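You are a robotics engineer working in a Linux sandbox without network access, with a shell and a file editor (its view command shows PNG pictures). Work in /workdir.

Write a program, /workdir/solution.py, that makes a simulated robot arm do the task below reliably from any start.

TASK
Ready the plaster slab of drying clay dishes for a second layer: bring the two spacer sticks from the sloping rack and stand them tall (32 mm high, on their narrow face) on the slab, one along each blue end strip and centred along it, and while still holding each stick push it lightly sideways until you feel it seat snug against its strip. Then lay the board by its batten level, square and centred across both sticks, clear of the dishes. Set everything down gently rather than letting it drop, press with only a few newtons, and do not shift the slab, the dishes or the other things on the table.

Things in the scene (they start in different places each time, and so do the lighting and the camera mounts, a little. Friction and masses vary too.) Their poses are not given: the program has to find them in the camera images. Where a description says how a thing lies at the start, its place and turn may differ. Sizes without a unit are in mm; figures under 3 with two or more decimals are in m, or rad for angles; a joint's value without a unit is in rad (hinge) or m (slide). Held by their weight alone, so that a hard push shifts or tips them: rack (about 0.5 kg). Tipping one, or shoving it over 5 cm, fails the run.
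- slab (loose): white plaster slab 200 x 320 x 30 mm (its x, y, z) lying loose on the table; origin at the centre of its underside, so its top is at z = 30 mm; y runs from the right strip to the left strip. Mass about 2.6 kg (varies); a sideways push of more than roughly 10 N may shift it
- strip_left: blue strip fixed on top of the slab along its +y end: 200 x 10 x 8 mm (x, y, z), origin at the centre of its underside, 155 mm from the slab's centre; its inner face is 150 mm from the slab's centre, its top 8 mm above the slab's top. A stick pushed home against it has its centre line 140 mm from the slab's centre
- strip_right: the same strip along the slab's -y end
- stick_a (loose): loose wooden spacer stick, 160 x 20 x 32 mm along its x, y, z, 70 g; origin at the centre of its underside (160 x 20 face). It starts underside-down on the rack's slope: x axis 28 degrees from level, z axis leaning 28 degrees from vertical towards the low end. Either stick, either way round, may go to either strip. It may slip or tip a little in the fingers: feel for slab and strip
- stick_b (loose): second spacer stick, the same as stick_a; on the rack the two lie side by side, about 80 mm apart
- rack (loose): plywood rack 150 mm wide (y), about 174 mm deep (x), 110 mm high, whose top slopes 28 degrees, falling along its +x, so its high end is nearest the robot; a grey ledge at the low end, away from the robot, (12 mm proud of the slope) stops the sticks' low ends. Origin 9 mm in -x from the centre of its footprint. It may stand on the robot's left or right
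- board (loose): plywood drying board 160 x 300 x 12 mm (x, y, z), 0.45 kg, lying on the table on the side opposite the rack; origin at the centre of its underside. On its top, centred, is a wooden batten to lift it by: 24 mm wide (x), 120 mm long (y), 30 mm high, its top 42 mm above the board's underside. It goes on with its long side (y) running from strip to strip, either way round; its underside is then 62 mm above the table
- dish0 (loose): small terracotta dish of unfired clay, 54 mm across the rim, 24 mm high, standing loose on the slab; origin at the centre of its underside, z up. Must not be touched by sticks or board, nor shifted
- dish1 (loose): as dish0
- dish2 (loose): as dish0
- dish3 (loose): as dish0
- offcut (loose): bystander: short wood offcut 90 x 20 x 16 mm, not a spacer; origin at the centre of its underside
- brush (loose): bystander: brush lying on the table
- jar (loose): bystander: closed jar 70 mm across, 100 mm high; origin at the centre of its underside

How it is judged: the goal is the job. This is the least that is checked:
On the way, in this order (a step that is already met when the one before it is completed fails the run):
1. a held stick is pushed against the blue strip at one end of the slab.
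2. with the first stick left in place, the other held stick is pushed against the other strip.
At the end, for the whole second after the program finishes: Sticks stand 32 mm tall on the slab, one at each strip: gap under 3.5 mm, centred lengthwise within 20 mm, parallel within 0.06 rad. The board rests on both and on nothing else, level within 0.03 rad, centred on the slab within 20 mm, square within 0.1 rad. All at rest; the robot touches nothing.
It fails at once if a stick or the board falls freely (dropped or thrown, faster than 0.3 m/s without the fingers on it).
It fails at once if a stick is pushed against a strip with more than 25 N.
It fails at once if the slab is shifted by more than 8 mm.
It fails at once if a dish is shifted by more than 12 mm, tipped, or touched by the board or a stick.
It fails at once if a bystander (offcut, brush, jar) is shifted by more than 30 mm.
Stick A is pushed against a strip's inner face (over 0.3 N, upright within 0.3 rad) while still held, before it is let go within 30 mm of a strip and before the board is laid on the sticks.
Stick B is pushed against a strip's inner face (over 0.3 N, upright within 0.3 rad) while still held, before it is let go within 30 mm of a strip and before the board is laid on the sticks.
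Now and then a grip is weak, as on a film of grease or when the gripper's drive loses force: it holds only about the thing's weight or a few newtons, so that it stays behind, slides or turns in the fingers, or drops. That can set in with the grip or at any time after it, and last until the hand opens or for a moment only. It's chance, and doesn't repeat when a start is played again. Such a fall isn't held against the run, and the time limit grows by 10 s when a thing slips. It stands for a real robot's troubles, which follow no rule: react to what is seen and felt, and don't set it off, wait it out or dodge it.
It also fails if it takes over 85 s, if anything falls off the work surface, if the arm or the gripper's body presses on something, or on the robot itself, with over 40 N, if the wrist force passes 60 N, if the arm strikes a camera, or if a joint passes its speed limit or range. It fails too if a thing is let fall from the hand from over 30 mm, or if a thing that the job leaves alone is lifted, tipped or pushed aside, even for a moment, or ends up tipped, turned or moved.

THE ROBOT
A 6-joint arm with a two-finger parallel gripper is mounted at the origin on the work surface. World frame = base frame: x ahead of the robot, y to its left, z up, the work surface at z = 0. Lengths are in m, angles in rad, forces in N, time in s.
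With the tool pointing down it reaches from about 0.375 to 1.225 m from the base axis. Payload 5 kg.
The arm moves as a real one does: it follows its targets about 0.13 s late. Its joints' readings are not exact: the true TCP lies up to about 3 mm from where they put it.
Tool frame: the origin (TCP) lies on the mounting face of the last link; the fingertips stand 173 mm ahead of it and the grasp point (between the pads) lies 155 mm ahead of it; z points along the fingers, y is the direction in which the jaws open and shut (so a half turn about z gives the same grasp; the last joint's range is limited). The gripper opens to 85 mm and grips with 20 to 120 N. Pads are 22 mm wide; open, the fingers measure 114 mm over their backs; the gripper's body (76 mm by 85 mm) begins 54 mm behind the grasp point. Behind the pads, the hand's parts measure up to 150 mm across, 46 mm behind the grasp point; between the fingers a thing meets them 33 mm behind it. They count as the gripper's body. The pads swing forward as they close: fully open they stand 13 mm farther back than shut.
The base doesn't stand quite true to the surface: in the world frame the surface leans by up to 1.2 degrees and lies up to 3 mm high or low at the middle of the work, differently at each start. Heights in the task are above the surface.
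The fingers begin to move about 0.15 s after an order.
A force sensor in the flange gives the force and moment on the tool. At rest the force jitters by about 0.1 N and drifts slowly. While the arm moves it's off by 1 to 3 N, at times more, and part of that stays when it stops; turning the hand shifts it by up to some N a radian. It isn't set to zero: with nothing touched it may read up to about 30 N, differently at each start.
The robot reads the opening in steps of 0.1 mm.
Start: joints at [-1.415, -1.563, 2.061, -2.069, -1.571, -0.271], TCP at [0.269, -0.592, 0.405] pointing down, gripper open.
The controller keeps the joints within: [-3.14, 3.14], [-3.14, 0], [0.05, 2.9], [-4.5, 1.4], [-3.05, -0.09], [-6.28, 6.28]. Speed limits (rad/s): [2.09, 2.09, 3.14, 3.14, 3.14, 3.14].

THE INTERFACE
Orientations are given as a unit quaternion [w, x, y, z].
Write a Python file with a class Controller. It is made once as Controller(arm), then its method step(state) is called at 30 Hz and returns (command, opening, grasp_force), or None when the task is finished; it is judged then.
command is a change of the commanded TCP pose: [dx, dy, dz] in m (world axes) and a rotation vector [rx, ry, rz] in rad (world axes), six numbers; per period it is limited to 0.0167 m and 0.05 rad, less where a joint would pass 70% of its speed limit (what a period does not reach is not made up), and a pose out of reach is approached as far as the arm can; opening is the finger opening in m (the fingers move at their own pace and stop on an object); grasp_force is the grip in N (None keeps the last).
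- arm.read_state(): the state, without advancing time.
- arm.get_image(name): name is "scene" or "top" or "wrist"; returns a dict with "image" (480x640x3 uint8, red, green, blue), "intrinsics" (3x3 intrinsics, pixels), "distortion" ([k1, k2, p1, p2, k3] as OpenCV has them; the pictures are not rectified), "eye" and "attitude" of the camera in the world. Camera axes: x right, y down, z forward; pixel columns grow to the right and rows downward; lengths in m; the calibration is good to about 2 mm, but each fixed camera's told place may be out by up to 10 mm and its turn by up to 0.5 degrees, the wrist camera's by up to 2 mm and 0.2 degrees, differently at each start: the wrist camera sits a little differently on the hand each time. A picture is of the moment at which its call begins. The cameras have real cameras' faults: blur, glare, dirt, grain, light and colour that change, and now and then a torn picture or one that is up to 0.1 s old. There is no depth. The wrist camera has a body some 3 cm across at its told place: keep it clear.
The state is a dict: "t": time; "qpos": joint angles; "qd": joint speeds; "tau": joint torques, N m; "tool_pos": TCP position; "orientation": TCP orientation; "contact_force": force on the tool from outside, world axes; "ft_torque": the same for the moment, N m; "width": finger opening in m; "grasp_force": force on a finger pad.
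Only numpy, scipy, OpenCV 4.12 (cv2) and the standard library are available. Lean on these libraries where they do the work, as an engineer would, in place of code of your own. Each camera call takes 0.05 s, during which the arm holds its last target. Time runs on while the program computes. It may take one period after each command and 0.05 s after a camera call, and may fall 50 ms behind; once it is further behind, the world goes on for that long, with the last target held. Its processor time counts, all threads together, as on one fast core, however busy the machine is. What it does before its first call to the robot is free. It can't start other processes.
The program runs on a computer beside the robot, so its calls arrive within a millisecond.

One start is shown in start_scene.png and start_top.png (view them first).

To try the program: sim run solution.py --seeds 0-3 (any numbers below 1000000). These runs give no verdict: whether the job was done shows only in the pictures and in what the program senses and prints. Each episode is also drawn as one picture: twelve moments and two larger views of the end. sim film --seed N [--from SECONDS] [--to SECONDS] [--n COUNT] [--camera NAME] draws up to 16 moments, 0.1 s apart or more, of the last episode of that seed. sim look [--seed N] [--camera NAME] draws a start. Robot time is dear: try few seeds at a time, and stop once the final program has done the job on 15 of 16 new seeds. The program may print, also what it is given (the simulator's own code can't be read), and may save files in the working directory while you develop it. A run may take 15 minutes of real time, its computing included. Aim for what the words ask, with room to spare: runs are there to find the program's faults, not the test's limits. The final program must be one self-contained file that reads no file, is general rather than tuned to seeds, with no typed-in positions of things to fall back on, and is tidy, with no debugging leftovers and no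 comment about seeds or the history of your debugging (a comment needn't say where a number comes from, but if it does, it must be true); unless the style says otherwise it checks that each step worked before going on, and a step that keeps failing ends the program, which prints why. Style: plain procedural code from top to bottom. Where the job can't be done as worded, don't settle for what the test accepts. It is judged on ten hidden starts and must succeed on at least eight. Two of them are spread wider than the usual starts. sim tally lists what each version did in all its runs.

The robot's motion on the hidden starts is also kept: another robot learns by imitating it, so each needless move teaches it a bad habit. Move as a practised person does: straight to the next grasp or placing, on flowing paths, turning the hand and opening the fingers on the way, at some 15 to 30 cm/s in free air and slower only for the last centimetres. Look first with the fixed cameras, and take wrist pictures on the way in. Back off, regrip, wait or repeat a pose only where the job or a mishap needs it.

View /workdir/start_scene.png

View /workdir/start_top.png

```bash
cd /workdir; ls -la; sim --help; sim run --help; sim look --help; sim film --help; nproc; python3 -c "import scipy, cv2, numpy; print(scipy.__version__, cv2.__version__, numpy.__version__)"; python3 -c "import matplotlib"
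```

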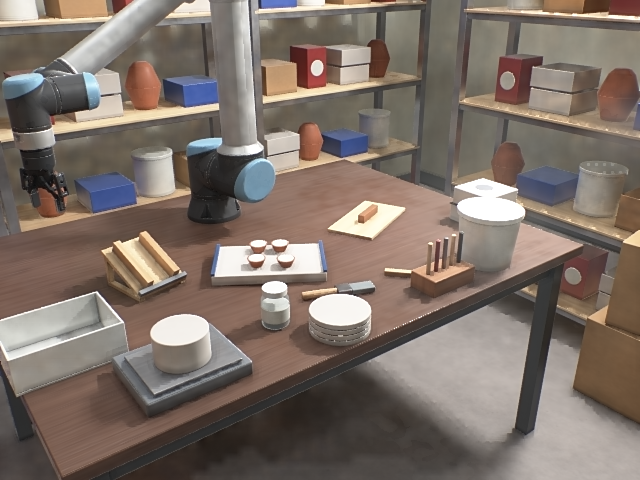

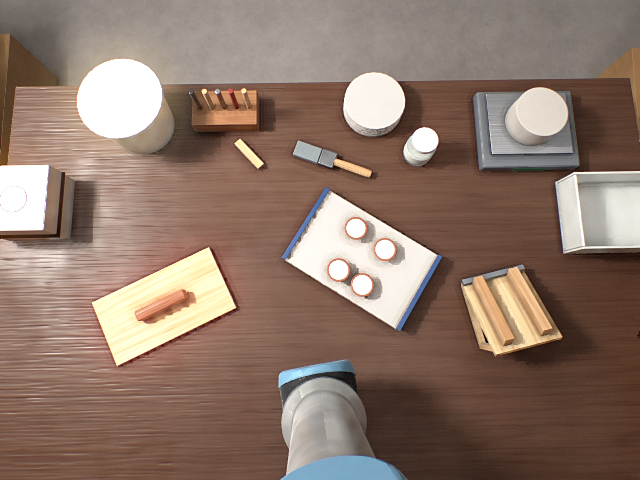

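```text
total 796
drwxr-xr-x  3 agent agent   4096 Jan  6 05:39 .
drwxr-xr-x 23 root  root    4096 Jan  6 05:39 ..
drwxr-xr-x  2 agent agent   4096 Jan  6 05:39 pics
-rw-r--r--  1 agent agent 370069 Jan  1  1970 start_scene.png
-rw-r--r--  1 agent agent 427542 Jan  1  1970 start_top.png
usage: sim [-h] {run,look,film,tally} ...

positional arguments:
  {run,look,film,tally}

options:
  -h, --help            show this help message and exit
usage: sim run [-h] [--seeds SEEDS] [--film] program

positional arguments:
  program

options:
  -h, --help     show this help message and exit
  --seeds SEEDS
  --film
usage: sim look [-h] [--seed SEED] [--camera CAMERA]

options:
  -h, --help       show this help message and exit
  --seed SEED
  --camera CAMERA
usage: sim film [-h] [--seed SEED] [--from START] [--to STOP] [--n N]
                [--camera CAMERA]

options:
  -h, --help       show this help message and exit
  --seed SEED
  --from START
  --to STOP
  --n N
  --camera CAMERA
4
1.16.1 4.12.0 2.3.5
Traceback (most recent call last):
  File "<string>", line 1, in <module>
    import matplotlib
ModuleNotFoundError: No module named 'matplotlib'
```

```bash
cd /workdir; for s in 0 1 2 3 4 5 6 7; do sim look --seed $s --camera top; done; sim look --seed 0 --camera wrist; sim look --seed 1; ls pics; sim tally
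```

```text
picture: /workdir/pics/look_1.png
picture: /workdir/pics/look_2.png
picture: /workdir/pics/look_3.png
picture: /workdir/pics/look_4.png
picture: /workdir/pics/look_5.png
picture: /workdir/pics/look_6.png
picture: /workdir/pics/look_7.png
picture: /workdir/pics/look_8.png
picture: /workdir/pics/look_9.png
picture: /workdir/pics/look_10.png
look_1.png
look_10.png
look_2.png
look_3.png
look_4.png
look_5.png
look_6.png
look_7.png
look_8.png
look_9.png
no runs yet
```

```bash
cd /workdir; python3 -c "
import cv2,numpy as np
ims=[cv2.imread(f'pics/look_{i}.png') for i in range(1,11)]
print([i.shape for i in ims])
cv2.imwrite('m1.png',np.vstack([np.hstack(ims[0:2]),np.hstack(ims[2:4])]))
cv2.imwrite('m2.png',np.vstack([np.hstack(ims[4:6]),np.hstack(ims[6:8])]))
"
```

View /workdir/m1.png

View /workdir/m2.png

View /workdir/pics/look_9.png

```text
[(480, 640, 3), (480, 640, 3), (480, 640, 3), (480, 640, 3), (480, 640, 3), (480, 640, 3), (480, 640, 3), (480, 640, 3), (480, 640, 3), (480, 640, 3)]
```

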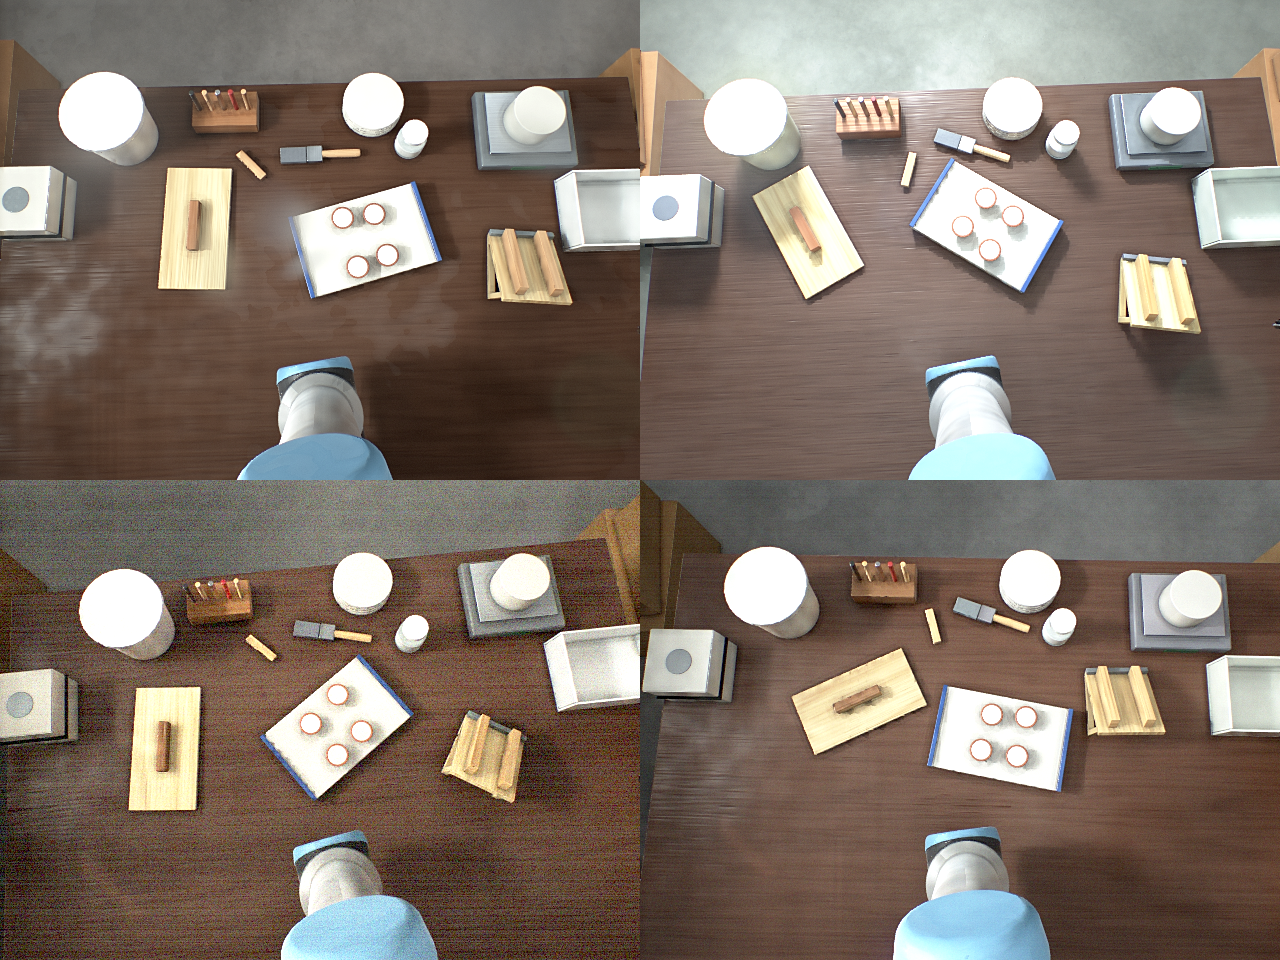

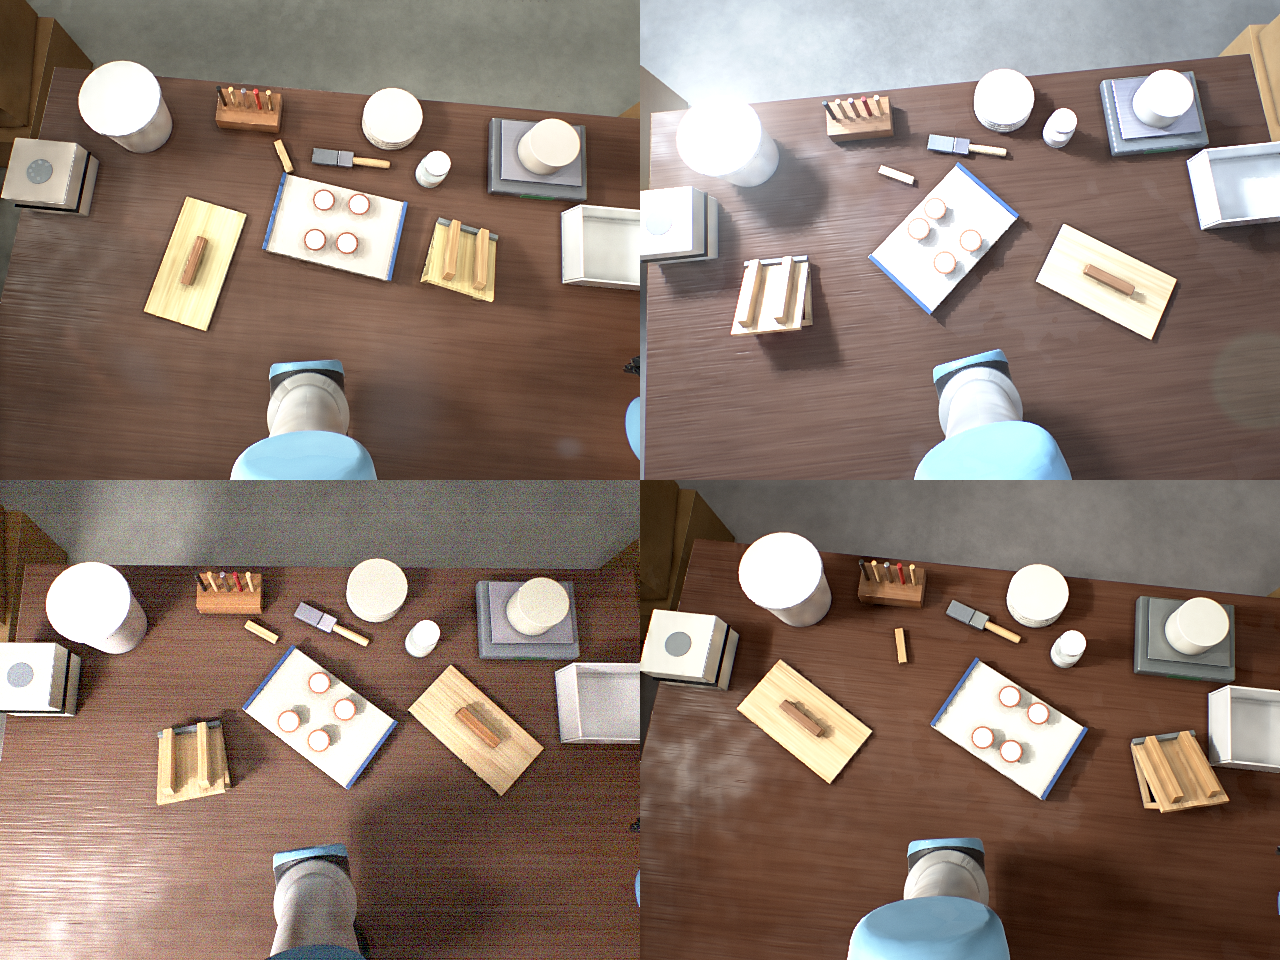

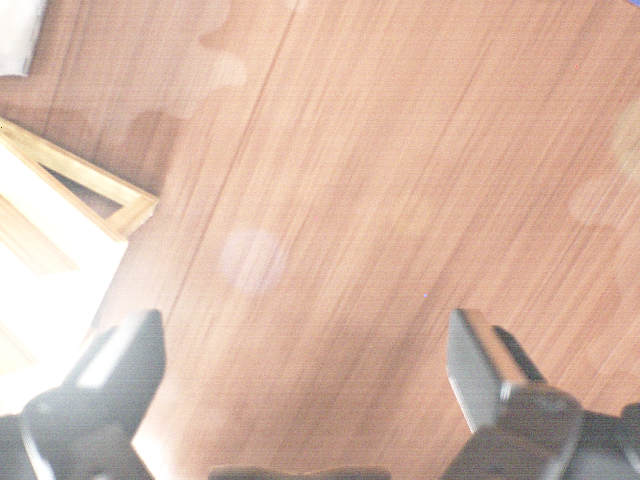

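```bash
cd /workdir; mkdir -p data; cat > probe.py <<'E'
import numpy as np, pickle, time, os
class Controller:
    def __init__(s, arm):
        s.arm=arm
    def step(s, st):
        d={'st':st}
        for n in ['top','scene','wrist']:
            d[n]=[s.arm.get_image(n) for i in range(2)]
        k=len(os.listdir('/workdir/data'))
        pickle.dump(d,open(f'/workdir/data/p_{time.time():.3f}.pkl','wb'))
        np.set_printoptions(precision=4,suppress=True)
        print(st)
        for n in ['top','scene','wrist']:
            print(n,{k:v for k,v in d[n][0].items() if k!='image'})
        return None
E
time sim run probe.py --seeds 0-1; ls data; sim tally
```

```text
seed 0: ran (1.6 s)
  peaks (forces smoothed over 0.04 s; joint_speed as a share of its limit): {'wrist_N': 0.03, 'joint_speed': 0.0}
  printed:
    {'t': 0.0, 'qpos': array([-1.415 , -1.5633,  2.0613, -2.0688, -1.5708, -0.2711]), 'qd': array([ 0.0012, -0.0004, -0.0024, -0.0001, -0.0025,  0.    ]), 'tau': array([ -0.4086, -41.4356, -41.7225,  -4.1469,  -0.0006,   0.0017]), 'tool_pos': array([ 0.269 , -0.5917,  0.4047]), 'orientation': array([ 0.    ,  0.8408, -0.5413,  0.    ]), 'contact_force': array([  8.768 ,  16.9918, -28.4702]), 'ft_torque': array([ 0.542 , -0.0267,  0.1519]), 'grasp_force': 0.0, 'width': 0.085376}
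    top {'intrinsics': array([[489.59,   0.  , 316.41],
           [  0.  , 489.59, 217.19],
           [  0.  ,   0.  ,   1.  ]]), 'distortion': array([0., 0., 0., 0., 0.]), 'eye': array([0.3515, 0.0188, 1.1896]), 'attitude': array([ 0.0753, -0.6928,  0.714 , -0.0678])}
    scene {'intrinsics': array([[609.3,   0. , 317. ],
           [  0. , 609.3, 249.9],
           [  0. ,   0. ,   1. ]]), 'distortion': array([0.0073, 0.    , 0.    , 0.    , 0.    ]), 'eye': array([ 1.8253, -0.9358,  0.8324]), 'attitude': array([-0.4821,  0.757 ,  0.3758, -0.231 ])}
    wrist {'intrinsics': array([[489.59,   0.  , 316.41],
           [  0.  , 489.59, 217.19],
           [  0.  ,   0.  ,   1.  ]]), 'distortion': array([0., 0., 0., 0., 0.]), 'eye': array([ 0.2977, -0.6633,  0.3746]), 'attitude': array([-0.0321, -0.2095,  0.966 ,  0.1481])}
seed 1: ran (1.6 s)
  peaks (forces smoothed over 0.04 s; joint_speed as a share of its limit): {'wrist_N': 0.03, 'joint_speed': 0.0}
  printed:
    {'t': 0.0, 'qpos': array([-1.415 , -1.5633,  2.0612, -2.0688, -1.5708, -0.271 ]), 'qd': array([-0.0002,  0.0005, -0.0015, -0.0002,  0.0023,  0.0016]), 'tau': array([  0.6719, -42.153 , -41.5035,  -4.1262,   0.0404,   0.0035]), 'tool_pos': array([ 0.2691, -0.5917,  0.4047]), 'orientation': array([ 0.    ,  0.8408, -0.5413,  0.    ]), 'contact_force': array([  2.569 , -16.0991,  -7.3387]), 'ft_torque': array([0.0487, 0.0097, 0.009 ]), 'grasp_force': 0.0, 'width': 0.085376}
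    top {'intrinsics': array([[489.59,   0.  , 316.41],
           [  0.  , 489.59, 217.19],
           [  0.  ,   0.  ,   1.  ]]), 'distortion': array([0., 0., 0., 0., 0.]), 'eye': array([0.3486, 0.0455, 1.2086]), 'attitude': array([ 0.071 , -0.689 ,  0.7182, -0.0666])}
    scene {'intrinsics': array([[609.3,   0. , 317. ],
           [  0. , 609.3, 249.9],
           [  0. ,   0. ,   1. ]]), 'distortion': array([0.0073, 0.    , 0.    , 0.    , 0.    ]), 'eye': array([ 1.8426, -0.9458,  0.7788]), 'attitude': array([-0.4889,  0.7546,  0.367 , -0.2383])}
    wrist {'intrinsics': array([[489.59,   0.  , 316.41],
           [  0.  , 489.59, 217.19],
           [  0.  ,   0.  ,   1.  ]]), 'distortion': array([0., 0., 0., 0., 0.]), 'eye': array([ 0.2977, -0.6633,  0.3746]), 'attitude': array([-0.0321, -0.2095,  0.966 ,  0.1481])}
2 run
p_1799214065.642.pkl
p_1799214065.778.pkl
version 1, probe.py: 2 runs, on seeds 0-1; peak wrist force 0 N, highest fall 0 mm, largest shift of a thing to be left alone 0 mm
The program as it stands hasn't run.

real	0m5.070s
user	0m0.024s
sys	0m0.012s
```

```bash
cd /workdir; sed -i '/print/d; /for n in \[.top.,.scene.,.wrist.\]:$/{x;s/^/x/;/xx/{x;d};x}' probe.py; cat probe.py; sim run probe.py --seeds 2-23 | grep -c ran; cd data; i=0; for f in $(ls p_*|sort); do mv $f s$i.pkl; i=$((i+1)); done; ls; cd ..; python3 -c "
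import pickle,numpy as np,cv2
from scipy.spatial.transform import Rotation as R
np.set_printoptions(precision=4,suppress=True)
for i in range(4):
  d=pickle.load(open(f'data/s{i}.pkl','rb'))
  Rt=R.from_quat(d['st']['orientation'],scalar_first=True).as_matrix(); w=d['wrist'][0]
  Rc=R.from_quat(w['attitude'],scalar_first=True).as_matrix()
  print(Rt.T@(w['eye']-d['st']['tool_pos'])); print(Rt.T@Rc)
print(Rt)
ims=[pickle.load(open(f'data/s{i}.pkl','rb'))['top'][0]['image'][:,:,::-1] for i in range(8,24)]
cv2.imwrite('m1.png',np.vstack([np.hstack([im[60:400] for im in ims[k*3:k*3+3]]) for k in range(5)]))
ims=[pickle.load(open(f'data/s{i}.pkl','rb'))['wrist'][0]['image'][:,:,::-1] for i in range(0,16)]
cv2.imwrite('m2.png',cv2.resize(np.vstack([np.hstack(ims[k*4:k*4+4]) for k in range(4)]),None,fx=.6,fy=.6,interpolation=cv2.INTER_AREA))
"
```

View /workdir/m1.png

View /workdir/m2.png

```text
import numpy as np, pickle, time, os
class Controller:
    def __init__(s, arm):
        s.arm=arm
    def step(s, st):
        d={'st':st}
        for n in ['top','scene','wrist']:
            d[n]=[s.arm.get_image(n) for i in range(2)]
        k=len(os.listdir('/workdir/data'))
        pickle.dump(d,open(f'/workdir/data/p_{time.time():.3f}.pkl','wb'))
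        return None
22
s0.pkl
s1.pkl
s10.pkl
s11.pkl
s12.pkl
s13.pkl
s14.pkl
s15.pkl
s16.pkl
s17.pkl
s18.pkl
s19.pkl
s2.pkl
s20.pkl
s21.pkl
s22.pkl
s23.pkl
s3.pkl
s4.pkl
s5.pkl
s6.pkl
s7.pkl
s8.pkl
s9.pkl
[0.0771 0.0036 0.0301]
[[ 0.0002 -0.954  -0.2997]
 [ 1.      0.0002 -0.    ]
 [ 0.0001 -0.2997  0.954 ]]
[0.077  0.0036 0.0302]
[[ 0.0003 -0.954  -0.2998]
 [ 1.      0.0003 -0.    ]
 [ 0.0001 -0.2998  0.954 ]]
[0.077  0.0036 0.0302]
[[ 0.0002 -0.954  -0.2998]
 [ 1.      0.0002  0.    ]
 [ 0.     -0.2998  0.954 ]]
[0.0771 0.0036 0.0301]
[[ 0.0003 -0.954  -0.2997]
 [ 1.      0.0003 -0.    ]
 [ 0.0001 -0.2997  0.954 ]]
[[ 0.414  -0.9103 -0.    ]
 [-0.9103 -0.414  -0.0001]
 [ 0.      0.     -1.    ]]
```

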